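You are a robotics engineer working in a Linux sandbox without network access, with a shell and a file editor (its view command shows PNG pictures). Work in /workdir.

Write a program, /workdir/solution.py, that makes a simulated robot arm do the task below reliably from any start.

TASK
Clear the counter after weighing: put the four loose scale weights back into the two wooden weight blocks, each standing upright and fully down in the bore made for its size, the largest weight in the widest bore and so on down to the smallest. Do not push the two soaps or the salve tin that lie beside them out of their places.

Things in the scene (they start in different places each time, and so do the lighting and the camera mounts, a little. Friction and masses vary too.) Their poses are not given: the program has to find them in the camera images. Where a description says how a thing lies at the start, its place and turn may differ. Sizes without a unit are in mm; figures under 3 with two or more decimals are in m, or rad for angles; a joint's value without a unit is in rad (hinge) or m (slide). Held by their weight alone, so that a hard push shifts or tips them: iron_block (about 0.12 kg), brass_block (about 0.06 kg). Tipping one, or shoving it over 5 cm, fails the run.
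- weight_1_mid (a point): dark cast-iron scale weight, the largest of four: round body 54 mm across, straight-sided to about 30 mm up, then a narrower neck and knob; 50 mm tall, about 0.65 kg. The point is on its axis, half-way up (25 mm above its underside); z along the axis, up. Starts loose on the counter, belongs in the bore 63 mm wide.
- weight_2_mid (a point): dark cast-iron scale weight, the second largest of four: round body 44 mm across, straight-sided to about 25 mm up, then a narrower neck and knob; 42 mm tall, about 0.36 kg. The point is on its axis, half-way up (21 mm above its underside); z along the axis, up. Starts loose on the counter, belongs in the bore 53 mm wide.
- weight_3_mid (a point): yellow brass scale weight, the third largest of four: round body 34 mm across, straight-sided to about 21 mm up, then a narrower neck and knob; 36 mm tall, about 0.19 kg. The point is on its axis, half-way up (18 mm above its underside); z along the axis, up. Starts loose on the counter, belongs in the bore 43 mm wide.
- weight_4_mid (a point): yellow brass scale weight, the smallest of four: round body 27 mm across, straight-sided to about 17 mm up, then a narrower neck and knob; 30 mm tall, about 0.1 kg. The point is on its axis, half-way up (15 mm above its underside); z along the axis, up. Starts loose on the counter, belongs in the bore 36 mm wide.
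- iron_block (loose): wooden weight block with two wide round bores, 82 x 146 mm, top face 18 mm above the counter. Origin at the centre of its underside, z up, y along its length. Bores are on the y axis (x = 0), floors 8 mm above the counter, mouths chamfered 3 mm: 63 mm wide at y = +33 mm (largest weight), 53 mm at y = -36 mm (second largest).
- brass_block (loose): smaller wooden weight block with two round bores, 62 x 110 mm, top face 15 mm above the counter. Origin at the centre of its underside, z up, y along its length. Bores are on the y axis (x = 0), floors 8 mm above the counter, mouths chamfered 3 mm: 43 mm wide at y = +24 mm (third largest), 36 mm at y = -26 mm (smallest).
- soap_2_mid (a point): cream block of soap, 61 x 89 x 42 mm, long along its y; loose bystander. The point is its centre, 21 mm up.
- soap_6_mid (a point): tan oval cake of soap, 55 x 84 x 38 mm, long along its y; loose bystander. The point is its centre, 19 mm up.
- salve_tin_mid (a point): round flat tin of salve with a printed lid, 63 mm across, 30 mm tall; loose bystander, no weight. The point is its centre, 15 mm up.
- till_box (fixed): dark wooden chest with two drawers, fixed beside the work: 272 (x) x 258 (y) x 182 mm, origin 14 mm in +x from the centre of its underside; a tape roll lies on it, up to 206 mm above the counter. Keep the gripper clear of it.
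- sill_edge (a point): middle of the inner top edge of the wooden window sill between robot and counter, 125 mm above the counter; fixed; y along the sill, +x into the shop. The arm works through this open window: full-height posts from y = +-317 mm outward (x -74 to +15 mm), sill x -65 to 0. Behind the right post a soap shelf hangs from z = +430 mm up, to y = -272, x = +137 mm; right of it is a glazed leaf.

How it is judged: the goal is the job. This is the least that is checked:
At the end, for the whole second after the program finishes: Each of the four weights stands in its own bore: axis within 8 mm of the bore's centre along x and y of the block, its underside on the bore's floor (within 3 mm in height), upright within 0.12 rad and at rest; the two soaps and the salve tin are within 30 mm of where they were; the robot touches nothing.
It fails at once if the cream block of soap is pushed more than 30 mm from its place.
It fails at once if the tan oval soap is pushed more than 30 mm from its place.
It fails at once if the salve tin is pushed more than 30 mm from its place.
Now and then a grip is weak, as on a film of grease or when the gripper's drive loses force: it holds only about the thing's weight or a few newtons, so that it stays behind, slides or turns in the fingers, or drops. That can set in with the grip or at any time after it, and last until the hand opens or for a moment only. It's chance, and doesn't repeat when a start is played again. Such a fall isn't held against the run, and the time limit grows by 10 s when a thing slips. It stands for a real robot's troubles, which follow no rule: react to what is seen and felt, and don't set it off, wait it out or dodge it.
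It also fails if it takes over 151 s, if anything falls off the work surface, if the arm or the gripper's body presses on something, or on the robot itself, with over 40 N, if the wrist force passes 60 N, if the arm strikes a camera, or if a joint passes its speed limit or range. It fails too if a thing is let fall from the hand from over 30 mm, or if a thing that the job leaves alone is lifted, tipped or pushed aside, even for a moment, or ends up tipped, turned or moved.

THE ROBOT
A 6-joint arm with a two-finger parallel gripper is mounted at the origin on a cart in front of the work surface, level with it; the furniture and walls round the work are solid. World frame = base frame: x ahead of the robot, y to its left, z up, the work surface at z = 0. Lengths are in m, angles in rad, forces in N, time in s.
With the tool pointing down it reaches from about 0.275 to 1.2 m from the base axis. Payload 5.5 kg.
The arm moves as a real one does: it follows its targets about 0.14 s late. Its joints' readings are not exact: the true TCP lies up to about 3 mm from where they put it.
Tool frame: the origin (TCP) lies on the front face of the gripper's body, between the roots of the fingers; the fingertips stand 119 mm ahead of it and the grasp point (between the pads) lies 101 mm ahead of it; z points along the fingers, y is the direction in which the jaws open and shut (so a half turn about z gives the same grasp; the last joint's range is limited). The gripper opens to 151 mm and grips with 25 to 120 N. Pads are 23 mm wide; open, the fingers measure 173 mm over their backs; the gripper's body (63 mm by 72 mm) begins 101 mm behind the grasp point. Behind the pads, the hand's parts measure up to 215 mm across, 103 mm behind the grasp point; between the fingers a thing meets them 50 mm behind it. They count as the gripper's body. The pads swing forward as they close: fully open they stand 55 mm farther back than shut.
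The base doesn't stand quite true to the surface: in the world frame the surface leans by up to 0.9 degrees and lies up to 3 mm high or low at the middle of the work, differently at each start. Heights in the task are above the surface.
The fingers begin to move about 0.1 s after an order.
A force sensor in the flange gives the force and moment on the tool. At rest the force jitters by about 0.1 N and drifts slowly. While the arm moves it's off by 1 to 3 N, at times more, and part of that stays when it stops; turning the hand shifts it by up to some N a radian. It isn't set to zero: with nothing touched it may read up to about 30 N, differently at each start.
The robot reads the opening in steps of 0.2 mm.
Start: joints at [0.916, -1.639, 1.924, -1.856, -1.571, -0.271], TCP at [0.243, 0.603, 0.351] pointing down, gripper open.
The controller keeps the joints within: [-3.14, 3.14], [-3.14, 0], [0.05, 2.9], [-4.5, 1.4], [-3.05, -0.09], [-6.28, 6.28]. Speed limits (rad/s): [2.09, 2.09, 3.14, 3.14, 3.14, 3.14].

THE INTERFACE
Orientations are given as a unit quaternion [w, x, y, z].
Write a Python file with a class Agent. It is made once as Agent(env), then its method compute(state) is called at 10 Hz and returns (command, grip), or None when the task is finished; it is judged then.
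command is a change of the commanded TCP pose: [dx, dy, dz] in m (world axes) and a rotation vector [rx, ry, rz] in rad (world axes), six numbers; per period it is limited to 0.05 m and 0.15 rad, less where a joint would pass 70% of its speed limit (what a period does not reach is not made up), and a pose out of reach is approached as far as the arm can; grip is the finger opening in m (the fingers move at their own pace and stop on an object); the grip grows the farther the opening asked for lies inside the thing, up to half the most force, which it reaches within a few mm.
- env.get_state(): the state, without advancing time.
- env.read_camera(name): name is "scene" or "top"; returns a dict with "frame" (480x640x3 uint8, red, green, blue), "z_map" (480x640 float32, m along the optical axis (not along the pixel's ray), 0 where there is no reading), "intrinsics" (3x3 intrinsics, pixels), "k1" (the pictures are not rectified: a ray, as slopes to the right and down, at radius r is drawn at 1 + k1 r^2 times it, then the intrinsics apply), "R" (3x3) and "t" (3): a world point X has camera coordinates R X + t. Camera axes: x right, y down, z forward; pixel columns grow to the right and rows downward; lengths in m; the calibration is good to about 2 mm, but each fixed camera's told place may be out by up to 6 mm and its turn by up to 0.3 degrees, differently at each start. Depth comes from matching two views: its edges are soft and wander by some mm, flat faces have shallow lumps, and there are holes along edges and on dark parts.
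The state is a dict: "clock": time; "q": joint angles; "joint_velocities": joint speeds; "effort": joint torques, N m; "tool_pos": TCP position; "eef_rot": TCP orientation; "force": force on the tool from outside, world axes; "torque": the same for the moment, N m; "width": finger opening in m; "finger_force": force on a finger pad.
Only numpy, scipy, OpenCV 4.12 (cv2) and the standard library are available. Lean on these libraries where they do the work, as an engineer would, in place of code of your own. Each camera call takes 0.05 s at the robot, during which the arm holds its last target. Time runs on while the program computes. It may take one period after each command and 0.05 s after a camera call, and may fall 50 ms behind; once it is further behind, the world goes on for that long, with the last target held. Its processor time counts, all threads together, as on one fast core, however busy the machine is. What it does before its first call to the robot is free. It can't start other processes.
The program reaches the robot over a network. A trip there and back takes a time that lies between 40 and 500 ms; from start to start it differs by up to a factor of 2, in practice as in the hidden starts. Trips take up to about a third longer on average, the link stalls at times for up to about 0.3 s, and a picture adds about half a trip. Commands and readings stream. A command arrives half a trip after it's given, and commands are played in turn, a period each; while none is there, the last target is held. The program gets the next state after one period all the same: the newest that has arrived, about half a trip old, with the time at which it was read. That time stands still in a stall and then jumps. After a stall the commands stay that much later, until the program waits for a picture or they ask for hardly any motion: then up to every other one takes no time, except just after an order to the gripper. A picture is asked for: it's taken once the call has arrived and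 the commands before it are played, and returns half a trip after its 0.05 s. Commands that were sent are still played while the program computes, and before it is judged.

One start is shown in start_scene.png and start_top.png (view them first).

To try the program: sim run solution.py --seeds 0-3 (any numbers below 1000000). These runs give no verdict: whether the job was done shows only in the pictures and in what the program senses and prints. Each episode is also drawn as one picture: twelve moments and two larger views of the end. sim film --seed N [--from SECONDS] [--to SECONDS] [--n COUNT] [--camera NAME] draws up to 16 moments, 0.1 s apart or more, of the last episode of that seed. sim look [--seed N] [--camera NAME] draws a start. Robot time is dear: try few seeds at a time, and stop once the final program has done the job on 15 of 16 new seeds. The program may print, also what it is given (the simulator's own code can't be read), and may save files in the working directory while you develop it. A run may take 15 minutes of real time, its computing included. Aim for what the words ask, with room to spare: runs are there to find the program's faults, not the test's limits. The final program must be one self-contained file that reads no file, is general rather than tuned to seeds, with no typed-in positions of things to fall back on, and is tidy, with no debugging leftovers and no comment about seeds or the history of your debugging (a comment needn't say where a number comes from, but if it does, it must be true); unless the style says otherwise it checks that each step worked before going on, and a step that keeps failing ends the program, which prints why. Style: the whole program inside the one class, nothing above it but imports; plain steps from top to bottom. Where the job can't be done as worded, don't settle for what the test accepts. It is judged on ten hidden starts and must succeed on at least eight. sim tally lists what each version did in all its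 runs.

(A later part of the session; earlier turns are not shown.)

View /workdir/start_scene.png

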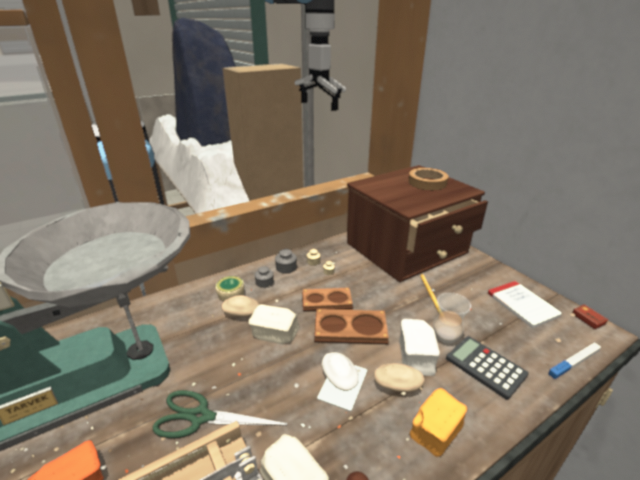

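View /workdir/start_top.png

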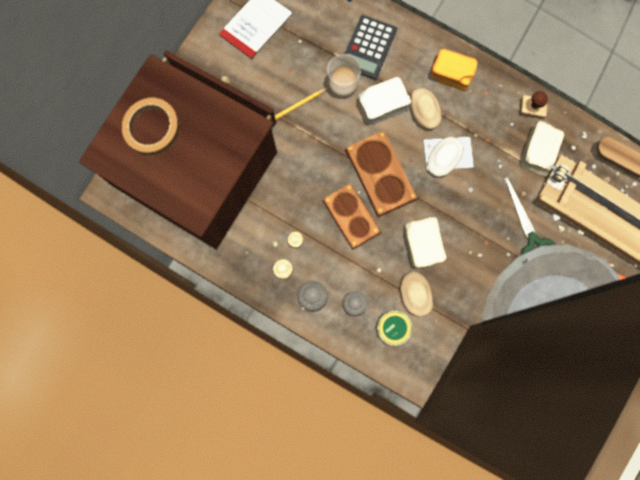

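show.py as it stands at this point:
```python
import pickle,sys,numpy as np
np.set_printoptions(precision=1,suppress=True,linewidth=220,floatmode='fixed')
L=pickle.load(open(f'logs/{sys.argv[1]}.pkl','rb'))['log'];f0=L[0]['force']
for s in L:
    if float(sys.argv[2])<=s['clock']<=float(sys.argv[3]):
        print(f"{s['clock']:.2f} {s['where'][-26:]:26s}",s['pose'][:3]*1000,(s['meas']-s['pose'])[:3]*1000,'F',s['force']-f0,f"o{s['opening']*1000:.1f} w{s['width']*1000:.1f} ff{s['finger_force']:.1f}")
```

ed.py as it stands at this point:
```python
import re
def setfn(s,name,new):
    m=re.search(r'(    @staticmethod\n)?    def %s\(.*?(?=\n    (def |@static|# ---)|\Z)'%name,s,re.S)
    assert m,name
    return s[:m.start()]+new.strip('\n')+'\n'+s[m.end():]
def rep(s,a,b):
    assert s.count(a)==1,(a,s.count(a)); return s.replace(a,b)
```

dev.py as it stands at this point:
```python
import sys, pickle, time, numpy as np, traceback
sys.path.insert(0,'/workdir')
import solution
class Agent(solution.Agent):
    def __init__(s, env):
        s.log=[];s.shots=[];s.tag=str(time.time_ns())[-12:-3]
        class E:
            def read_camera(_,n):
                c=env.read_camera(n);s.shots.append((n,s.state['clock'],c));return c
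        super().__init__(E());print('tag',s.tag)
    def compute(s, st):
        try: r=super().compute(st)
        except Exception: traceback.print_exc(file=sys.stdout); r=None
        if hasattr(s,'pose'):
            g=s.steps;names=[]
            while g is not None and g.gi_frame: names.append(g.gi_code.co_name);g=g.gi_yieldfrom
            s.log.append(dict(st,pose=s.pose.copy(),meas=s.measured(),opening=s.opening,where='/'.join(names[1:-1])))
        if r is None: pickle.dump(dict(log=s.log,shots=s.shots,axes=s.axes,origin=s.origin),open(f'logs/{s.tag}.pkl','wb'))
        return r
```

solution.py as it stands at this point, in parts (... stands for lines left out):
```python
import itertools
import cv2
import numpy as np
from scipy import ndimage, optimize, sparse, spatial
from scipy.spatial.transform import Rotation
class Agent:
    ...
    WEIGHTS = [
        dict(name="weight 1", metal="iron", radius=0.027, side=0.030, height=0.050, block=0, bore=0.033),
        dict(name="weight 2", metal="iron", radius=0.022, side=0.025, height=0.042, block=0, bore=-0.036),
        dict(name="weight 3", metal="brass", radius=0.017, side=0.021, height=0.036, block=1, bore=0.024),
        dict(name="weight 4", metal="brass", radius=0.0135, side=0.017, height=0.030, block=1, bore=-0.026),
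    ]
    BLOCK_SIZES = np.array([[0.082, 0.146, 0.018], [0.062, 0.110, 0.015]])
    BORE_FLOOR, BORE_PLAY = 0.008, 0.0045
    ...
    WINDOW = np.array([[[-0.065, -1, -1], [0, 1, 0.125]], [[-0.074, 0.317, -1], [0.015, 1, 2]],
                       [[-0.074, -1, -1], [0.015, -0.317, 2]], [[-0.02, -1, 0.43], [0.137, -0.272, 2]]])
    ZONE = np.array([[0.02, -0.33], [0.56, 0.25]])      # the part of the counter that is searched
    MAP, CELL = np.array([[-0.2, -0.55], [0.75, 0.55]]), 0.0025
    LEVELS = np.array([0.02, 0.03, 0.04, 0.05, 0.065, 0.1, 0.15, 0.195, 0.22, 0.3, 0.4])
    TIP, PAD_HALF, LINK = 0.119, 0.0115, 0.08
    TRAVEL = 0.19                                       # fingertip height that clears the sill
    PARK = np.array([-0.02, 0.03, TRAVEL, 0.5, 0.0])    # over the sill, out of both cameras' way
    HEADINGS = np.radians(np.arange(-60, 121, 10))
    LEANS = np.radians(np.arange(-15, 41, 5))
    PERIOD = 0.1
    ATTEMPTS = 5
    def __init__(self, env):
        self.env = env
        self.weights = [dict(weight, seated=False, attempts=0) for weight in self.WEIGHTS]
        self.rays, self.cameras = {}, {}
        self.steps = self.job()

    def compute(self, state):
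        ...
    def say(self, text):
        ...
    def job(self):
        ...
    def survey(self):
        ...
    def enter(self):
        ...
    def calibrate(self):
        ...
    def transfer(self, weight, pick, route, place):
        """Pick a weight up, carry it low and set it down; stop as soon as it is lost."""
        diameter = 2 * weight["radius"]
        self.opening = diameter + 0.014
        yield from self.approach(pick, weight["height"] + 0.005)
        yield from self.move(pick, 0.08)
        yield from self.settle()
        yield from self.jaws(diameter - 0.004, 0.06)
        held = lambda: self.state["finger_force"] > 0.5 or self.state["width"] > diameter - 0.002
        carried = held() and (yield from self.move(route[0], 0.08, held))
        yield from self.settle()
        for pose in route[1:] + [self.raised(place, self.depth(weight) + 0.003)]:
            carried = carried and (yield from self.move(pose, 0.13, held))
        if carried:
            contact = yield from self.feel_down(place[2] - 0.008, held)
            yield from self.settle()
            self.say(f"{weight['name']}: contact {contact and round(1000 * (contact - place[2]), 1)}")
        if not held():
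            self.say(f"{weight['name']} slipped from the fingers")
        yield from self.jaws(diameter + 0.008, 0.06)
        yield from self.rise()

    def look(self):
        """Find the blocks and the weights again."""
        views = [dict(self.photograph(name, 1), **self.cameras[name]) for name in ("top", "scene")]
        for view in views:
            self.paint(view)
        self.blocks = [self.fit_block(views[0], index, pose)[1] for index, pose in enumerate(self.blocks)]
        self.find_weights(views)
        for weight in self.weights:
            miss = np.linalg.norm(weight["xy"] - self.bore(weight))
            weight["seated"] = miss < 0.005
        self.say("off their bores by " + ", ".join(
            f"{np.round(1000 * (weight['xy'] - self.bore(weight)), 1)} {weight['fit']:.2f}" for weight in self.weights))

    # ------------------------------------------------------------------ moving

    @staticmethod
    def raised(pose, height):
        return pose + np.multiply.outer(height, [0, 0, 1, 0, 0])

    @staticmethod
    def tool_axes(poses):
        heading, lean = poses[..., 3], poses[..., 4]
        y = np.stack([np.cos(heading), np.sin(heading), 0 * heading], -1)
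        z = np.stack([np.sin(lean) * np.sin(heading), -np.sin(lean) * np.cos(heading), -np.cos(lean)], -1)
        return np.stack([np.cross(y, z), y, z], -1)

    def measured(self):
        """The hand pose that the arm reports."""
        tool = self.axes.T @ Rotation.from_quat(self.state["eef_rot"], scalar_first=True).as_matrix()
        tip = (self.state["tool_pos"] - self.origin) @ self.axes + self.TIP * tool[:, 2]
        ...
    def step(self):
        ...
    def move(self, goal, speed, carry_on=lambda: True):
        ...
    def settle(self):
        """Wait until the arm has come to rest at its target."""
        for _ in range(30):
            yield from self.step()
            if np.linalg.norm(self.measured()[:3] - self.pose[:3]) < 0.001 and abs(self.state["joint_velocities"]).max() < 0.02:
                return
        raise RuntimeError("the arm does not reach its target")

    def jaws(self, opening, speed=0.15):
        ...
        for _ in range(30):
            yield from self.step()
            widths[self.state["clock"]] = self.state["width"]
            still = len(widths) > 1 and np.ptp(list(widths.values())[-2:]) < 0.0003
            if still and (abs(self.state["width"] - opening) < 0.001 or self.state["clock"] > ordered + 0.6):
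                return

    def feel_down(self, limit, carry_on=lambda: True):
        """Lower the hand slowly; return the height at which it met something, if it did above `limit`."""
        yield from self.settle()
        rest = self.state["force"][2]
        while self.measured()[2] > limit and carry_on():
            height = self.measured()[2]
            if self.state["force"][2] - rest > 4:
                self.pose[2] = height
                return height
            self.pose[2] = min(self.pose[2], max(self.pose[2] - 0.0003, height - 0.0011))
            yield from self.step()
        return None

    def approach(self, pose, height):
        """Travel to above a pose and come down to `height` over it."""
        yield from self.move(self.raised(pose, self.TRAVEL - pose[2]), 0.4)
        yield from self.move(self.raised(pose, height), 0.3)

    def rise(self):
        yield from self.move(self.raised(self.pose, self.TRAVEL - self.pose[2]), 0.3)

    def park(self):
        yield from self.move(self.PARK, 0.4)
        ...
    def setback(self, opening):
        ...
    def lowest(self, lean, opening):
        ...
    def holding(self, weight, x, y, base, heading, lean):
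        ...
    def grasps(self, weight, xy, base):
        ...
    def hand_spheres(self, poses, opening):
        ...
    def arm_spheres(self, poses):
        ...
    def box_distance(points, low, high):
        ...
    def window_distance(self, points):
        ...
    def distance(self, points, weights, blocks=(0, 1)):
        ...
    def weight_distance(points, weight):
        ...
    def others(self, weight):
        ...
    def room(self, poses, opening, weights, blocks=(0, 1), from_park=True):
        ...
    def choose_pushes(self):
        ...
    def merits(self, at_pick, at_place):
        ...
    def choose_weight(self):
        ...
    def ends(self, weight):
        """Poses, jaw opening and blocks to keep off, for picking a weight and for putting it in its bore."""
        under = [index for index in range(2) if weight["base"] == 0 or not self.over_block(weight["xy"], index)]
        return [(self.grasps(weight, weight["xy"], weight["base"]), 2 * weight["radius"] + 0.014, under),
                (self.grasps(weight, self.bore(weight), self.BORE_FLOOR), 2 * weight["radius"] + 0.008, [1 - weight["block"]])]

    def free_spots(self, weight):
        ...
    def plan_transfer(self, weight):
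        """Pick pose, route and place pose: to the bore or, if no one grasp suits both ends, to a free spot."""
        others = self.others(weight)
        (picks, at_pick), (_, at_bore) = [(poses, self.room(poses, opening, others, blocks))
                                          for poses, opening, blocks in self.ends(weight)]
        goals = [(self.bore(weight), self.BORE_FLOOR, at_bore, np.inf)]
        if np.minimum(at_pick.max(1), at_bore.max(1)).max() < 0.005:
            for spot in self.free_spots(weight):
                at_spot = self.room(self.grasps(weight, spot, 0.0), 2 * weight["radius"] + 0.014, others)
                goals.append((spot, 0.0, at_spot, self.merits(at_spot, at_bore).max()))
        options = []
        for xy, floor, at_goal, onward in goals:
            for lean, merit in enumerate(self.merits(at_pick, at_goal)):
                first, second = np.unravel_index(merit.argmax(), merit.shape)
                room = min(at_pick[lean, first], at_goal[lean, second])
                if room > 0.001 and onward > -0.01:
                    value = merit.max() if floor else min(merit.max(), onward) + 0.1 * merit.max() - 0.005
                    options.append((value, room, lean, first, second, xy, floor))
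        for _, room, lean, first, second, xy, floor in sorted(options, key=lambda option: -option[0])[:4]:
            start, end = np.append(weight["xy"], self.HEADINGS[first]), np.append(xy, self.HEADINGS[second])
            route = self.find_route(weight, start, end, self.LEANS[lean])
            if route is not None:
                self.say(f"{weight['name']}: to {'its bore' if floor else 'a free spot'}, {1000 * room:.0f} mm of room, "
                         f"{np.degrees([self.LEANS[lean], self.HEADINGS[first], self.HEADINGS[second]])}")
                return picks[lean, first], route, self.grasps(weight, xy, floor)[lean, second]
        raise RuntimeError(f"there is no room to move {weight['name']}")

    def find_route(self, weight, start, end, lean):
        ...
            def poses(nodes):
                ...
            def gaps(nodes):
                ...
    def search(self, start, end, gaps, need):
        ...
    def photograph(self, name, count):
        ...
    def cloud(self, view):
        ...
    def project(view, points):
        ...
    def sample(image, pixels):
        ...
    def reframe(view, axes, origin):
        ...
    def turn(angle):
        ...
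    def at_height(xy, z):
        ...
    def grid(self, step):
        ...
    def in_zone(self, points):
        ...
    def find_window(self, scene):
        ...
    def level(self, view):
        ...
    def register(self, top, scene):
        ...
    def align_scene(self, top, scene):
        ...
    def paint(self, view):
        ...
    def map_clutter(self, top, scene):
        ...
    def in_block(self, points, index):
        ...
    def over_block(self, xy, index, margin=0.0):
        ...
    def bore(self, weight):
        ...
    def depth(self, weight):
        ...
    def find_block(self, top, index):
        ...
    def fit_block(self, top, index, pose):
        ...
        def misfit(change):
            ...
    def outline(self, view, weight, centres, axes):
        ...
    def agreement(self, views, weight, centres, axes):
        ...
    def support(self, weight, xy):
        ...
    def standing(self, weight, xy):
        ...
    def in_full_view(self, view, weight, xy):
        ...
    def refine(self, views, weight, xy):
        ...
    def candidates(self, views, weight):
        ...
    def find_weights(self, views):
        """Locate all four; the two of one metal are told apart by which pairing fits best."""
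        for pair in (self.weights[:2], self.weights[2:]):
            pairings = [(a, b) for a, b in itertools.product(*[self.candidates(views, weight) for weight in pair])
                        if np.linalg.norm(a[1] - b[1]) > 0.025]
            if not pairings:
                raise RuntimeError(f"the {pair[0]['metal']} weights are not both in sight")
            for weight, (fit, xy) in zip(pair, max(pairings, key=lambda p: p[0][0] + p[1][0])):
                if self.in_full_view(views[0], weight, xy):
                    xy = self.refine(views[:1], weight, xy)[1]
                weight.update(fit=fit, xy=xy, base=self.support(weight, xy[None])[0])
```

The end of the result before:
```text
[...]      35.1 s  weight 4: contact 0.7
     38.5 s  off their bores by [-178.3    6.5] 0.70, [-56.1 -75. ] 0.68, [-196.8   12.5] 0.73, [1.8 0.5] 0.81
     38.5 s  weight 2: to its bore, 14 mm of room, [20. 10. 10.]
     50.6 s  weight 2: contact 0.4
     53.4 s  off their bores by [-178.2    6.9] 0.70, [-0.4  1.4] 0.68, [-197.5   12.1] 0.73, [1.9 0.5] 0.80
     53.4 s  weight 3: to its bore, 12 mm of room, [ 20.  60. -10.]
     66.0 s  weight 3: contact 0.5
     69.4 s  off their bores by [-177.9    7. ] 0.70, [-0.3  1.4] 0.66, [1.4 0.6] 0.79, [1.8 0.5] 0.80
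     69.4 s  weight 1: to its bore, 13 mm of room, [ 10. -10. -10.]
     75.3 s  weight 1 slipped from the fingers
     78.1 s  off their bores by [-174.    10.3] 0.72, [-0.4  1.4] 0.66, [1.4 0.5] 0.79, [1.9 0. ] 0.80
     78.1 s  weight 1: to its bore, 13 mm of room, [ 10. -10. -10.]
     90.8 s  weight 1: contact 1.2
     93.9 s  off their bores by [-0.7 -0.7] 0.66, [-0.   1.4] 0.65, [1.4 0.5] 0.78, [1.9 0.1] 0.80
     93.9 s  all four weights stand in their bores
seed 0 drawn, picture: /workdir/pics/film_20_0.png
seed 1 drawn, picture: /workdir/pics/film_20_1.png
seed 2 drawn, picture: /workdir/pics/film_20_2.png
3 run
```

```bash
cd /workdir; python3 show.py 550880221 73.2 90 | cut -c1-140 | head -60; echo; python3 show.py 551079993 73.6 75.8; echo; python3 show.py 551212177 73.0 75.6; echo;  python3 show.py 551079993 101 103.4
```

View /workdir/pics/film_20_0.png

```text
73.22 transfer/approach/move     [ 90.9  53.2 190.0] [-17.5  -3.5  -0.2] F [-7.0 -2.7 -1.0] o68.0 w68.1 ff0.0
73.32 transfer/approach/move     [ 90.9  53.2 183.1] [-9.4 -1.8  6.8] F [-8.4 -4.1 -1.6] o68.0 w68.1 ff0.0
73.42 transfer/approach/move     [ 90.9  53.2 165.2] [-3.9 -0.8 24.7] F [-7.7 -4.9 -1.4] o68.0 w68.1 ff0.0
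73.52 transfer/approach/move     [ 90.9  53.2 140.8] [-1.0 -0.2 48.1] F [-7.0 -4.3 -0.9] o68.0 w68.1 ff0.0
73.60 transfer/approach/move     [ 90.9  53.2 114.2] [-0.0  0.2 69.9] F [-7.2 -4.5  1.0] o68.0 w68.1 ff0.0
73.70 transfer/approach/move     [90.9 53.2 89.7] [ 0.4  0.4 80.4] F [-7.3 -4.1  1.5] o68.0 w68.1 ff0.0
73.82 transfer/approach/move     [90.9 53.2 71.9] [ 0.6  0.5 72.8] F [-6.9 -4.2 -0.1] o68.0 w68.1 ff0.0
73.92 transfer/approach/move     [90.9 53.2 64.9] [ 0.5  0.5 54.5] F [-6.6 -4.1 -2.4] o68.0 w68.1 ff0.0
74.02 transfer/move              [90.9 53.2 63.7] [ 0.2  0.2 31.9] F [-7.4 -4.2 -2.1] o68.0 w68.1 ff0.0
74.10 transfer/move              [90.9 53.2 60.1] [-0.0 -0.0 19.6] F [-6.8 -3.9 -2.6] o68.0 w68.1 ff0.0
74.21 transfer/move              [90.9 53.2 54.9] [-0.3 -0.2 13.6] F [-8.0 -4.8 -2.6] o68.0 w68.1 ff0.0
74.32 transfer/move              [90.9 53.2 48.4] [-0.1 -0.1 15.9] F [-7.3 -4.5 -1.6] o68.0 w68.1 ff0.0
74.38 transfer/move              [90.9 53.2 41.2] [-0.0  0.0 21.0] F [-7.7 -4.9 -1.0] o68.0 w68.1 ff0.0
74.38 transfer/move              [90.9 53.2 33.7] [-0.0  0.0 28.4] F [-7.7 -4.9 -1.0] o68.0 w68.1 ff0.0
74.62 transfer/move              [90.9 53.2 26.5] [-0.1 -0.0 24.4] F [-7.0 -4.3 -1.7] o68.0 w68.1 ff0.0
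74.72 transfer/move              [90.9 53.2 20.0] [ 0.0  0.1 27.5] F [-7.0 -3.8 -0.7] o68.0 w68.1 ff0.0
74.82 transfer/move              [90.9 53.2 14.7] [ 0.1  0.2 27.0] F [-7.8 -4.1 -1.1] o68.0 w68.1 ff0.0
74.89 transfer/move              [90.9 53.2 11.2] [ 0.1  0.1 25.2] F [-7.2 -4.1 -1.5] o68.0 w68.1 ff0.0
75.02 transfer/move              [90.9 53.2  9.9] [ 0.0  0.1 17.5] F [-7.3 -4.3 -1.7] o68.0 w68.1 ff0.0
75.12 transfer/settle            [90.9 53.2  9.9] [-0.0 -0.0 11.1] F [-7.2 -3.0 -1.7] o68.0 w68.1 ff0.0
75.22 transfer/settle            [90.9 53.2  9.9] [-0.0 -0.0  5.8] F [-7.4 -4.2 -2.1] o68.0 w68.1 ff0.0
75.32 transfer/settle            [90.9 53.2  9.9] [-0.1 -0.0  2.3] F [-7.5 -3.8 -1.1] o68.0 w68.1 ff0.0
75.42 transfer/settle            [90.9 53.2  9.9] [-0.1 -0.0  0.6] F [-7.4 -4.3 -1.1] o68.0 w68.1 ff0.0
75.51 transfer/jaws              [90.9 53.2  9.9] [-0.1 -0.0  0.1] F [-7.4 -4.0 -1.5] o62.0 w68.1 ff0.0
75.61 transfer/jaws              [90.9 53.2  9.9] [-0.0  0.0  0.1] F [-7.4 -4.3 -1.0] o56.0 w68.1 ff0.0
75.71 transfer/jaws              [90.9 53.2  9.9] [-0.0  0.0  0.0] F [-7.3 -4.3 -1.1] o50.0 w67.5 ff0.0
75.81 transfer/jaws              [90.9 53.2  9.9] [-0.0  0.0  0.0] F [-7.4 -4.3 -1.0] o50.0 w61.4 ff0.0
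75.91 transfer/jaws              [90.9 53.2  9.9] [ 0.0 -0.1  0.0] F [-11.2  -8.2   3.9] o50.0 w55.6 ff2.6
76.01 transfer/jaws              [90.9 53.2  9.9] [0.5 0.3 0.5] F [-9.2 -4.9  5.9] o50.0 w51.3 ff45.5
76.11 transfer/jaws              [90.9 53.2  9.9] [0.5 0.3 0.5] F [-9.1 -4.9  5.9] o50.0 w51.3 ff45.5
76.22 transfer/jaws              [90.9 53.2  9.9] [0.5 0.3 0.6] F [-9.4 -4.8  6.1] o50.0 w51.3 ff45.5
76.32 transfer/jaws              [90.9 53.2  9.9] [0.5 0.3 0.6] F [-9.6 -4.8  6.0] o50.0 w51.3 ff45.5
76.42 transfer/move              [90.9 53.2 12.1] [ 0.5  0.3 -1.6] F [-9.3 -4.6  6.2] o50.0 w51.3 ff45.5
76.52 transfer/move              [90.9 53.2 17.5] [ 0.5  0.3 -7.0] F [-9.3 -4.8  5.9] o50.0 w51.3 ff45.5
76.62 transfer/move              [90.9 53.2 24.4] [  0.3   0.2 -13.9] F [-6.7 -4.0 -4.0] o50.0 w51.3 ff45.4
76.71 transfer/move              [90.9 53.2 31.4] [ -0.6  -0.4 -20.1] F [-8.3 -4.3 -9.8] o50.0 w51.1 ff45.5
76.81 transfer/move              [90.9 53.2 36.8] [ -0.8  -0.6 -21.6] F [-7.7 -4.1 -9.2] o50.0 w51.1 ff45.5
76.92 transfer/move              [90.9 53.2 38.9] [ -0.7  -0.5 -17.1] F [-8.2 -3.7 -9.7] o50.0 w51.1 ff45.5
77.01 transfer/settle            [90.9 53.2 38.9] [ -0.7  -0.4 -10.9] F [-7.2 -3.8 -9.3] o50.0 w51.1 ff45.5
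77.11 transfer/settle            [90.9 53.2 38.9] [-0.6 -0.4 -5.3] F [-7.2 -4.0 -8.1] o50.0 w51.1 ff45.5
77.22 transfer/settle            [90.9 53.2 38.9] [-0.6 -0.3 -1.8] F [-6.8 -3.5 -8.4] o50.0 w51.1 ff45.5
77.31 transfer/settle            [90.9 53.2 38.9] [-0.6 -0.4 -0.9] F [-7.5 -3.9 -8.8] o50.0 w51.1 ff45.5
77.41 transfer/settle            [90.9 53.2 38.9] [-0.7 -0.4 -0.8] F [-7.3 -3.8 -9.1] o50.0 w51.1 ff45.5
77.51 transfer/settle            [90.9 53.2 38.9] [-0.7 -0.4 -0.7] F [-7.3 -4.2 -9.2] o50.0 w51.1 ff45.5
77.61 transfer/settle            [90.9 53.2 38.9] [-0.7 -0.5 -0.8] F [-7.4 -4.0 -9.0] o50.0 w51.1 ff45.5
77.70 transfer/settle            [90.9 53.2 38.9] [-0.7 -0.4 -0.7] F [-7.2 -4.0 -9.3] o50.0 w51.1 ff45.5
77.81 transfer/settle            [90.9 53.2 38.9] [-0.7 -0.4 -0.7] F [-7.2 -4.1 -9.1] o50.0 w51.1 ff45.5
77.91 transfer/settle            [90.9 53.2 38.9] [-0.7 -0.4 -0.7] F [-7.1 -4.3 -9.3] o50.0 w51.1 ff45.5
78.02 transfer/settle            [90.9 53.2 38.9] [-0.7 -0.4 -0.7] F [-7.2 -4.1 -9.0] o50.0 w51.1 ff45.5
78.12 transfer/settle            [90.9 53.2 38.9] [-0.7 -0.4 -0.7] F [-7.5 -4.0 -9.1] o50.0 w51.1 ff45.5
78.21 transfer/settle            [90.9 53.2 38.9] [-0.7 -0.4 -0.7] F [-7.2 -4.0 -9.0] o50.0 w51.1 ff45.5
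78.31 transfer/settle            [90.9 53.2 38.9] [-0.7 -0.4 -0.7] F [-7.2 -3.8 -9.1] o50.0 w51.1 ff45.5
78.41 transfer/settle            [90.9 53.2 38.9] [-0.7 -0.5 -0.7] F [-7.4 -3.7 -9.1] o50.0 w51.1 ff45.5
78.51 transfer/settle            [90.9 53.2 38.9] [-0.7 -0.4 -0.7] F [-7.1 -3.8 -8.9] o50.0 w51.1 ff45.5
78.62 transfer/settle            [90.9 53.2 38.9] [-0.7 -0.4 -0.7] F [-7.3 -4.0 -9.1] o50.0 w51.1 ff45.5
78.72 transfer/settle            [90.9 53.2 38.9] [-0.7 -0.5 -0.8] F [-7.2 -3.9 -9.2] o50.0 w51.1 ff45.5
78.82 transfer/settle            [90.9 53.2 38.9] [-0.7 -0.4 -0.7] F [-7.5 -4.0 -9.1] o50.0 w51.1 ff45.5
78.88 transfer/settle            [90.9 53.2 38.9] [-0.7 -0.5 -0.8] F [-7.2 -3.9 -9.2] o50.0 w51.1 ff45.5
78.88 transfer/settle            [90.9 53.2 38.9] [-0.7 -0.5 -0.8] F [-7.2 -3.9 -9.2] o50.0 w51.1 ff45.5
78.88 transfer/settle            [90.9 53.2 38.9] [-0.7 -0.5 -0.8] F [-7.2 -3.9 -9.2] o50.0 w51.1 ff45.5

73.67 transfer/settle            [ 214.8 -146.7   13.6] [ 0.0 -0.0  9.6] F [1.0 5.2 0.9] o48.0 w48.1 ff0.0
73.69 transfer/settle            [ 214.8 -146.7   13.6] [-0.0 -0.0  8.1] F [1.8 4.5 0.6] o48.0 w48.1 ff0.0
73.88 transfer/settle            [ 214.8 -146.7   13.6] [-0.1 -0.1  1.1] F [1.4 5.1 1.3] o48.0 w48.1 ff0.0
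73.97 transfer/jaws              [ 214.8 -146.7   13.6] [-0.1 -0.1  0.2] F [1.6 5.3 1.3] o42.0 w48.1 ff0.0
74.08 transfer/jaws              [ 214.8 -146.7   13.6] [-0.0 -0.0  0.0] F [1.0 5.2 1.6] o36.0 w48.1 ff0.0
74.17 transfer/jaws              [ 214.8 -146.7   13.6] [-0.0 -0.0 -0.0] F [1.3 5.2 1.4] o30.0 w45.5 ff0.0
74.28 transfer/jaws              [ 214.8 -146.7   13.6] [ 0.0 -0.0  0.0] F [1.6 5.0 1.2] o30.0 w38.2 ff0.0
74.38 transfer/jaws              [ 214.8 -146.7   13.6] [-0.0 -0.0 -0.0] F [-0.6  2.4  3.5] o30.0 w33.3 ff0.7
74.48 transfer/jaws              [ 214.8 -146.7   13.6] [0.3 0.0 0.3] F [0.7 5.6 5.4] o30.0 w30.9 ff29.3
74.58 transfer/move              [ 214.8 -146.7   15.7] [ 0.2  0.0 -1.9] F [0.7 5.1 2.0] o30.0 w30.9 ff27.2
74.67 transfer/move              [ 214.8 -146.7   21.1] [ 0.1  0.0 -7.4] F [1.4 5.1 1.3] o30.0 w32.1 ff8.9
74.77 transfer/move              [ 214.8 -146.7   28.1] [ -0.0  -0.0 -14.2] F [1.2 5.1 1.0] o30.0 w32.3 ff6.5
74.88 transfer/move              [ 214.8 -146.7   35.1] [ -0.1  -0.1 -18.6] F [1.8 5.4 0.2] o30.0 w32.3 ff5.7
74.97 transfer/move              [ 214.8 -146.7   40.5] [ -0.1  -0.1 -19.5] F [1.1 6.0 0.2] o30.0 w32.3 ff4.3
75.08 transfer/move              [ 214.8 -146.7   42.6] [ -0.0  -0.0 -15.2] F [1.3 5.4 0.2] o30.0 w31.1 ff5.1
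75.17 transfer/settle            [ 214.8 -146.7   42.6] [ 0.0  0.0 -8.6] F [1.4 5.4 0.2] o30.0 w30.1 ff0.0
75.28 transfer/settle            [ 214.8 -146.7   42.6] [ 0.1  0.0 -3.5] F [1.4 5.5 1.3] o30.0 w30.1 ff0.0
75.38 transfer/settle            [ 214.8 -146.7   42.6] [ 0.1  0.1 -0.8] F [1.5 5.2 1.0] o30.0 w30.1 ff0.0
75.47 transfer/jaws              [ 214.8 -146.7   42.6] [ 0.1  0.0 -0.1] F [1.4 5.0 1.3] o36.0 w30.1 ff0.0
75.58 transfer/jaws              [ 214.8 -146.7   42.6] [ 0.1  0.0 -0.0] F [1.3 5.0 1.2] o42.0 w30.1 ff0.0
75.67 transfer/jaws              [ 214.8 -146.7   42.6] [ 0.0 -0.0  0.0] F [1.2 5.1 1.5] o42.0 w32.5 ff0.0
75.78 transfer/jaws              [ 214.8 -146.7   42.6] [ 0.0 -0.0  0.0] F [1.4 5.3 1.5] o42.0 w38.6 ff0.0

73.10 transfer/settle            [97.7 39.4  8.9] [-0.0 -0.0  4.1] F [ 0.4 -0.6 -0.4] o68.0 w68.1 ff0.0
73.20 transfer/settle            [97.7 39.4  8.9] [-0.1 -0.1  1.3] F [-0.2 -0.7  0.1] o68.0 w68.1 ff0.0
73.30 transfer/jaws              [97.7 39.4  8.9] [-0.1 -0.1  0.3] F [-0.3 -0.4 -0.1] o62.0 w68.1 ff0.0
73.40 transfer/jaws              [97.7 39.4  8.9] [ 0.0 -0.0  0.1] F [-0.1 -0.3  0.4] o56.0 w68.1 ff0.0
73.49 transfer/jaws              [97.7 39.4  8.9] [-0.0  0.0  0.0] F [-0.3 -0.4  0.2] o50.0 w68.1 ff0.0
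73.61 transfer/jaws              [97.7 39.4  8.9] [ 0.0 -0.0  0.0] F [-0.3 -0.4  0.1] o50.0 w62.2 ff0.0
73.70 transfer/jaws              [97.7 39.4  8.9] [0.0 0.0 0.0] F [-0.5 -0.1  0.1] o50.0 w56.2 ff0.0
73.80 transfer/jaws              [97.7 39.4  8.9] [0.4 0.2 0.4] F [-3.3 -0.3 10.4] o50.0 w51.1 ff33.3
73.90 transfer/move              [97.7 39.4 11.0] [ 0.4  0.2 -1.7] F [-2.5 -0.7  8.8] o50.0 w50.9 ff34.6
73.98 transfer/move              [97.7 39.4 16.4] [ 0.4  0.2 -7.1] F [-2.4 -0.7  9.0] o50.0 w50.9 ff34.6
74.10 transfer/move              [97.7 39.4 23.4] [  0.4   0.2 -14.1] F [-1.3 -0.7  6.3] o50.0 w50.9 ff34.4
74.20 transfer/move              [97.7 39.4 30.4] [ -0.3  -0.2 -20.6] F [-0.5  0.1 -8.6] o50.0 w50.9 ff34.4
74.30 transfer/move              [97.7 39.4 35.7] [ -0.6  -0.4 -22.9] F [-0.4  0.5 -8.2] o50.0 w50.9 ff34.4
74.40 transfer/move              [97.7 39.4 37.9] [ -0.6  -0.4 -19.5] F [ 0.6 -0.7 -8.0] o50.0 w50.9 ff34.4
74.49 transfer/settle            [97.7 39.4 37.9] [ -0.6  -0.3 -13.4] F [-1.6 -0.5 -8.1] o50.0 w50.9 ff34.4
74.60 transfer/settle            [97.7 39.4 37.9] [-0.5 -0.3 -6.7] F [-0.1 -0.2 -7.5] o50.0 w50.9 ff34.5
74.69 transfer/settle            [97.7 39.4 37.9] [-0.4 -0.2 -2.8] F [-0.6 -0.2 -6.6] o50.0 w50.9 ff34.5
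74.79 transfer/settle            [97.7 39.4 37.9] [-0.4 -0.2 -1.0] F [-0.3 -0.2 -7.6] o50.0 w50.9 ff34.5
74.91 transfer/move              [98.9 39.4 37.9] [-1.6 -0.2 -0.5] F [-0.5 -0.2 -8.0] o50.0 w50.9 ff34.5
75.00 transfer/move              [102.3  39.3  37.9] [-5.1 -0.1 -0.5] F [-0.4 -0.3 -7.7] o50.0 w50.9 ff34.5
75.09 transfer/move              [107.6  39.0  37.9] [-10.4   0.1  -0.5] F [-0.5  0.1 -7.5] o50.0 w50.9 ff34.5
75.19 transfer/move              [114.6  38.8  37.9] [-16.7   0.5  -0.2] F [ 0.5 -0.8 -1.1] o50.0 w50.5 ff15.3
75.29 transfer/jaws              [114.6  38.8  37.9] [-14.6   0.6  -0.0] F [-1.2  0.0 -0.3] o56.0 w50.1 ff0.0
75.39 transfer/jaws              [114.6  38.8  37.9] [-10.7   0.4   0.0] F [-0.7 -0.2 -0.0] o62.0 w50.1 ff0.0
75.50 transfer/jaws              [114.6  38.8  37.9] [-4.9  0.2 -0.1] F [-1.9  0.5  0.1] o62.0 w50.1 ff0.9
75.60 transfer/jaws              [114.6  38.8  37.9] [-1.1  0.1  0.0] F [-0.8  0.4  0.3] o62.0 w55.8 ff0.0

101.08 transfer/feel_down         [225.3 -20.5  27.3] [-0.1 -0.0  0.9] F [-0.3  0.4  0.5] o23.0 w23.8 ff25.9
101.19 transfer/feel_down         [225.3 -20.5  27.0] [-0.0 -0.0  0.9] F [-0.4  0.6  0.7] o23.0 w23.8 ff25.9
101.28 transfer/feel_down         [225.3 -20.5  26.7] [-0.1 -0.0  0.9] F [-0.3  0.6  0.4] o23.0 w23.8 ff25.9
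101.38 transfer/feel_down         [225.3 -20.5  26.4] [-0.1 -0.0  0.9] F [-0.2  0.2  0.1] o23.0 w23.8 ff25.9
101.47 transfer/feel_down         [225.3 -20.5  26.1] [-0.1 -0.0  0.9] F [-0.5 -0.0  0.0] o23.0 w23.8 ff25.9
101.58 transfer/feel_down         [225.3 -20.5  25.8] [-0.1 -0.0  0.9] F [ 0.1  0.1 -0.3] o23.0 w23.8 ff25.9
101.68 transfer/feel_down         [225.3 -20.5  25.5] [-0.1 -0.0  0.9] F [-0.1  0.5 -0.4] o23.0 w23.8 ff25.9
101.78 transfer/feel_down         [225.3 -20.5  25.2] [-0.1 -0.0  0.9] F [-0.2  0.2  0.0] o23.0 w23.8 ff25.9
101.88 transfer/feel_down         [225.3 -20.5  24.9] [-0.1 -0.0  0.9] F [-0.2  0.5 -0.0] o23.0 w23.8 ff25.9
101.98 transfer/feel_down         [225.3 -20.5  24.6] [-0.1 -0.0  0.9] F [-0.4  0.7 -0.4] o23.0 w23.8 ff25.9
102.08 transfer/feel_down         [225.3 -20.5  24.3] [-0.1 -0.0  0.9] F [-0.3  0.7  0.0] o23.0 w23.8 ff25.9
102.19 transfer/feel_down         [225.3 -20.5  24.0] [-0.1 -0.0  0.9] F [-0.0  0.7  0.2] o23.0 w23.8 ff25.9
102.28 transfer/feel_down         [225.3 -20.5  23.7] [-0.1 -0.0  0.9] F [-0.0  0.6 -0.1] o23.0 w23.8 ff25.9
102.38 transfer/feel_down         [225.3 -20.5  23.4] [-0.1 -0.1  0.9] F [0.2 0.5 0.3] o23.0 w23.8 ff25.9
102.48 transfer/feel_down         [225.3 -20.5  23.1] [-0.0 -0.0  0.9] F [0.3 0.6 0.2] o23.0 w23.8 ff25.9
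102.59 transfer/feel_down         [225.3 -20.5  22.8] [-0.1 -0.0  0.9] F [ 0.3  0.3 -0.1] o23.0 w23.8 ff25.9
102.68 transfer/feel_down         [225.3 -20.5  22.5] [-0.0  0.0  1.0] F [-0.5  0.7  3.6] o23.0 w23.8 ff26.3
102.78 transfer/settle            [225.3 -20.5  23.3] [0.1 0.1 0.0] F [-1.8  1.1  8.9] o23.0 w23.8 ff26.7
102.88 transfer/jaws              [225.3 -20.5  23.3] [ 0.3  0.0 -0.1] F [-2.6  1.3 13.5] o29.0 w23.8 ff27.2
102.98 transfer/jaws              [225.3 -20.5  23.3] [ 0.3  0.1 -0.1] F [-2.2  1.4 11.7] o35.0 w23.8 ff27.0
103.08 transfer/jaws              [225.3 -20.5  23.3] [0.3 0.1 0.1] F [0.6 0.5 0.9] o35.0 w25.2 ff10.2
103.19 transfer/jaws              [225.3 -20.5  23.3] [ 0.0  0.0 -0.0] F [0.1 1.4 1.3] o35.0 w31.5 ff0.0
103.28 transfer/jaws              [225.3 -20.5  23.3] [-0.0  0.0 -0.0] F [0.3 0.8 1.3] o35.0 w34.9 ff0.0
103.38 transfer/rise/move         [225.3 -20.5  29.0] [-0.0 -0.0 -5.7] F [0.1 0.9 1.4] o35.0 w34.9 ff0.0
```

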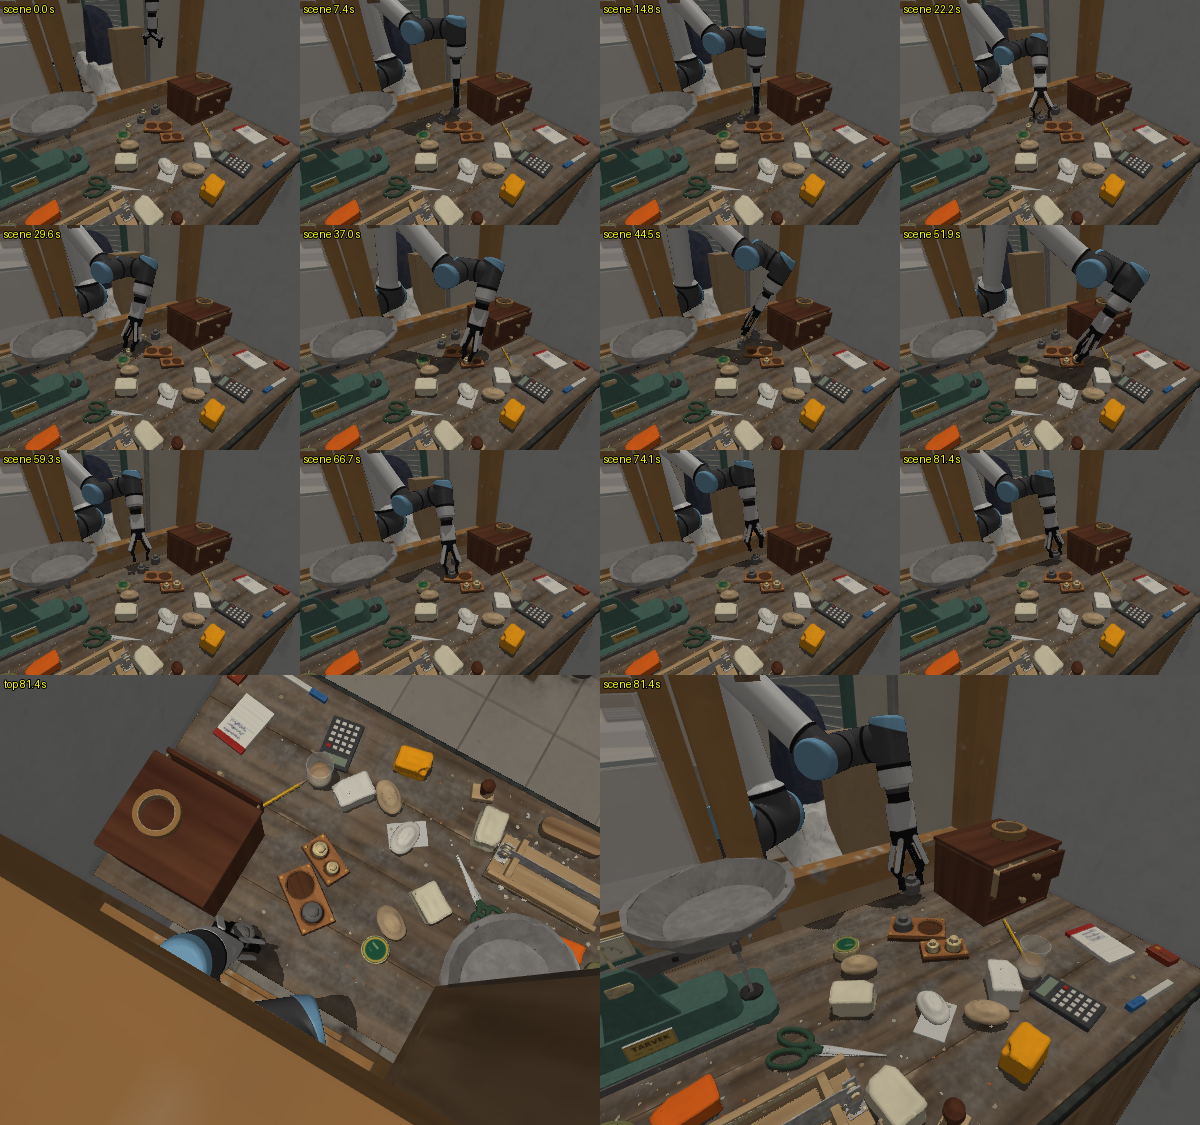

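```bash
cd /workdir; cat > e6.py <<'E'
from ed import *
s=open('solution.py').read()
s=rep(s,"self.pose[:3]) < 0.001 and","self.pose[:3]) < 0.002 and")
s=setfn(s,'feel_down','''
    def feel_down(self, limit, carry_on=lambda: True):
        """Lower the hand slowly; return the height at which it met something, if it did above `limit`.

        The target never runs more than about a millimetre ahead of the arm, which bounds the force if the link stalls.
        """
        yield from self.settle()
        yield from self.step()
        rest, sag = self.state["force"][2], np.clip(self.pose[2] - self.measured()[2], 0, 0.001)
        while self.measured()[2] > limit and carry_on():
            height = self.measured()[2]
            if self.state["force"][2] - rest > 4:
                self.pose[2] = height
                return height
            self.pose[2] = np.clip(height + sag - 0.0012, self.pose[2] - 0.00035, self.pose[2])
            yield from self.step()
        return None
''')
s=rep(s,"dict(weight, seated=False, attempts=0)","dict(weight, seated=False, dropped=False, askew=False, attempts=0)")
s=rep(s,'''        if not held():
            self.say(''','''        weight["dropped"] = not held()
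        if weight["dropped"]:
            self.say(''')
s=rep(s,'''            weight["seated"] = miss < 0.005
''','''            weight["seated"] = miss < 0.005 and not weight["askew"]
''')
s=rep(s,'''base=self.support(weight, xy[None])[0])
''','''base=self.support(weight, xy[None])[0], askew=False)
                if weight["dropped"] or fit < 0.5 or not self.can_stand(weight):
                    self.fit_freely(views, weight)

    def can_stand(self, weight):
        """Whether the weight's whole underside would rest on one level where it was found."""
        rim = weight["xy"] + (weight["radius"] - 0.001) * self.turn(np.arange(16) * np.pi / 8)[:, :2, 0]
        floors = np.zeros(len(rim))
        for index, size in enumerate(self.BLOCK_SIZES):
            floors[self.over_block(rim, index)] = size[2]
        for other in self.weights:
            floors[np.linalg.norm(rim - self.bore(other), axis=1) < other["radius"] + self.BORE_PLAY] = self.BORE_FLOOR
        return (floors == weight["base"]).all()

    def fit_freely(self, views, weight):
        """Fit a weight's place and axis without taking it to stand upright."""
        def unpack(p):
            return p[:3].T, Rotation.from_rotvec(self.at_height(p[3:].T, 0.0)).apply([0, 0, 1])

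        (x, y), half = weight["xy"], weight["height"] / 2
        bounds = [(x - 0.015, x + 0.015), (y - 0.015, y + 0.015), (0.8 * half, half + 0.025), (-1.9, 1.9), (-1.9, 1.9)]
        best = optimize.differential_evolution(
            lambda p: -self.agreement(views, weight, *unpack(p)), bounds, strategy="rand1bin", mutation=(0.3, 0.7),
            recombination=0.9, popsize=14, maxiter=60, tol=0, polish=False, vectorized=True, updating="deferred", seed=0)
        centre, axis = unpack(best.x)
        self.say(f"free fit {weight['name']} {-best.fun:.3f} vs {weight['fit']:.3f} stand {self.can_stand(weight)} base {weight['base']} "
                 f"centre {np.round(1000*(centre - [x, y, half]),1)} tilt {np.degrees(np.arccos(axis[2])):.0f} dir {np.degrees(np.arctan2(axis[1],axis[0])):.0f}")
        if -best.fun > weight["fit"] + 0.06 or not self.can_stand(weight):
            weight.update(askew=True, xy=centre[:2], base=max(centre[2] - half, 0.0), axis=axis)
''')
s=rep(s,'''        if np.minimum(at_pick.max(1), at_bore.max(1)).max() < 0.005:
''','''        if weight["askew"] and np.linalg.norm(weight["xy"] - self.bore(weight)) > 0.015:
            goals = []
        if not goals or np.minimum(at_pick.max(1), at_bore.max(1)).max() < 0.005:
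''')
s=rep(s,'''if weight["base"] == 0 or not self.over_block(weight["xy"], index)]''','''
                 if weight["base"] < 0.005 or not self.over_block(weight["xy"], index)]''').replace("range(2) \n","range(2)\n")
s=rep(s,'''2 * weight["radius"] + 0.014, under)''','''self.reach_round(weight), under)''')
s=rep(s,'''self.opening = diameter + 0.014''','''self.opening = self.reach_round(weight)''')
s=rep(s,'''    def ends(''','''    @staticmethod
    def reach_round(weight):
        """The jaw opening with which to come down round a weight."""
        return 2 * weight["radius"] + (0.022 if weight["askew"] else 0.014)

    def ends(''')
s=rep(s,"self.depth(weight) + 0.003)","self.depth(weight) + (0.009 if weight[\"askew\"] else 0.0045))")
open('solution.py','w').write(s)
E
python3 e6.py; cat > drop.py <<'E'
import sys; sys.path.insert(0,'/workdir')
import dev, numpy as np
class Agent(dev.Agent):
    """Lets each weight go once, somewhere near or over a block."""
    ATTEMPTS=8
    def __init__(s,env):
        super().__init__(env); s.rng=np.random.default_rng(); s.done=set(); s.cur=None; s.n=0
    def transfer(s,w,pick,route,place,*a):
        s.cur=w if w['name'] not in s.done else None; s.at=s.rng.uniform(.008,.075)
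        yield from super().transfer(w,pick,route,place,*a); s.cur=None
    def compute(s,st):
        if s.n>0: st=dict(st,finger_force=0.,width=.01) if s.n<5 else st
        r=super().compute(st)
        if r is None: return r
        w=s.cur
        if w and st['finger_force']>10 and np.linalg.norm(s.pose[:2]-s.bore(w))<s.at and s.pose[2]>.025:
            s.done.add(w['name']); s.cur=None; s.n=8; s.D=2*w['radius']; s.say(f'FORCED DROP {s.at:.3f}')
        if s.n>0:
            s.n-=1
            if s.n>5: r=(r[0],s.D+.001)
        return r
E
timeout 2000 sim run drop.py --seeds 3-5 | grep -v "off their"
```

```text
seed 3: stopped at 151.01 s: out of time (151.01 s, 6.92 s of it while the program computed)
  peaks (forces smoothed over 0.04 s; joint_speed as a share of its limit): {'wrist_N': 19.8, 'joint_speed': 0.39}
  printed:
    tag 811826196
     10.7 s  counter felt +2.3 mm from where it was seen
     22.5 s  cameras and arm differ by [0.1 0. ] mm
     22.5 s  weight 2: to its bore, 12 mm of room, [35. 40. 30.]
     29.7 s  FORCED DROP 0.035
     30.1 s  weight 2 slipped from the fingers
     33.2 s  free fit weight 2 0.671 vs 0.651 stand False base 0.0 centre [-5.7  1.8 -0.4] tilt 40 dir 165
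     33.2 s  weight 2: to a free spot, 13 mm of room, [40. 70. 50.]
     48.6 s  weight 2: contact 0.3
     51.9 s  weight 2: to its bore, 12 mm of room, [40. 50. 40.]
     65.7 s  weight 2: contact -0.2
     69.0 s  weight 1: to a free spot, 11 mm of room, [10. 50. 40.]
     81.6 s  weight 1: contact 0.1
     84.6 s  weight 1: to its bore, 11 mm of room, [30. 20. 20.]
     92.5 s  FORCED DROP 0.029
     92.7 s  weight 1 slipped from the fingers
     96.4 s  free fit weight 1 0.669 vs 0.602 stand True base 0.008 centre [-0.3  0.9  5. ] tilt 13 dir -144
     96.4 s  weight 1: to its bore, 14 mm of room, [35. 10. 10.]
    109.9 s  weight 1: contact -2.0
    113.2 s  weight 3: to its bore, 14 mm of room, [20. 10. 10.]
    119.2 s  FORCED DROP 0.047
    119.6 s  weight 3 slipped from the fingers
    122.7 s  free fit weight 3 0.687 vs 0.685 stand True base 0.0 centre [0.1 0.  1.2] tilt 3 dir -34
    122.7 s  weight 3: to its bore, 8 mm of room, [40. 70. 70.]
    134.2 s  weight 3: contact 0.3
    137.6 s  weight 4: to its bore, 7 mm of room, [ 30. -10. -10.]
    144.1 s  FORCED DROP 0.046
    144.5 s  weight 4 slipped from the fingers
    147.4 s  free fit weight 4 0.721 vs 0.695 stand True base 0.0 centre [ 2.2 -1.5  1.4] tilt 52 dir -26
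    147.4 s  weight 4: to its bore, 7 mm of room, [30. 70.  0.]
seed 4: ran (120.52 s, 9.57 s of it while the program computed)
  peaks (forces smoothed over 0.04 s; joint_speed as a share of its limit): {'wrist_N': 17.92, 'joint_speed': 0.44}
  printed:
    tag 811837398
     10.7 s  counter felt -0.2 mm from where it was seen
     22.2 s  cameras and arm differ by [ 5.5 -1. ] mm
     22.2 s  weight 4: to its bore, 14 mm of room, [30. 50. 50.]
     30.3 s  FORCED DROP 0.020
     30.7 s  weight 4 slipped from the fingers
     34.1 s  free fit weight 4 0.787 vs 0.765 stand False base 0.015 centre [ 1.5  0.7 14. ] tilt 6 dir 14
     34.1 s  weight 4: to a free spot, 10 mm of room, [ 25.  50. -20.]
     49.4 s  weight 4: contact -0.2
     53.0 s  weight 4: to its bore, 11 mm of room, [ 30. -20.  40.]
     66.3 s  weight 4: contact 0.3
     69.7 s  weight 3: to its bore, 10 mm of room, [ 35.  30. -10.]
     80.0 s  FORCED DROP 0.036
     80.4 s  weight 3 slipped from the fingers
     83.8 s  free fit weight 3 0.800 vs 0.787 stand False base 0.015 centre [ 0.5  1.3 13.5] tilt 4 dir 90
     83.8 s  weight 1: to its bore, 13 mm of room, [35. 50. 90.]
     90.5 s  weight 1 slipped from the fingers
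     93.8 s  free fit weight 1 0.684 vs 0.660 stand True base 0.0 centre [-1.4  0.2 -1. ] tilt 8 dir 179
     93.8 s  free fit weight 3 0.802 vs 0.788 stand False base 0.015 centre [ 0.3  1.5 13.1] tilt 6 dir 108
     93.8 s  weight 1: to its bore, 13 mm of room, [35. 50. 90.]
    102.6 s  FORCED DROP 0.021
    103.0 s  weight 1 slipped from the fingers
    106.3 s  free fit weight 1 0.625 vs 0.537 stand True base 0.008 centre [ 0.5 -0.8  0. ] tilt 103 dir -116
    106.3 s  free fit weight 3 0.804 vs 0.791 stand False base 0.015 centre [ 0.2  1.7 13.1] tilt 7 dir 109
    106.3 s  weight 2: to its bore, 9 mm of room, [ 25.  70. -10.]
    113.9 s  FORCED DROP 0.020
    114.3 s  weight 2 slipped from the fingers
    117.0 s  free fit weight 1 0.628 vs 0.543 stand True base 0.008 centre [ 1.7 -0.5 -0.2] tilt 103 dir -116
    117.0 s  free fit weight 2 0.618 vs 0.566 stand True base 0.0 centre [-1.2  0.  -2.3] tilt 6 dir 132
    117.0 s  free fit weight 3 0.802 vs 0.789 stand False base 0.015 centre [ 0.1  1.7 12.8] tilt 6 dir 110
    Giving up: there is no room to move weight 1
seed 5: ran (38.03 s, 3.19 s of it while the program computed)
  peaks (forces smoothed over 0.04 s; joint_speed as a share of its limit): {'wrist_N': 26.2, 'joint_speed': 0.42}
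  printed:
    tag 811826277
     12.3 s  counter felt -1.4 mm from where it was seen
     24.3 s  cameras and arm differ by [-0.1 -0.2] mm
     24.3 s  weight 2: to its bore, 11 mm of room, [30. 60. 20.]
     31.8 s  FORCED DROP 0.012
     32.2 s  weight 2 slipped from the fingers
     35.4 s  free fit weight 2 0.706 vs 0.624 stand True base 0.008 centre [ 0.6 -0.3  1.6] tilt 14 dir -165
    Giving up: there is no room to move weight 2
seed 3 drawn, picture: /workdir/pics/film_23_3.png
seed 4 drawn, picture: /workdir/pics/film_23_4.png
seed 5 drawn, picture: /workdir/pics/film_23_5.png
3 run
```

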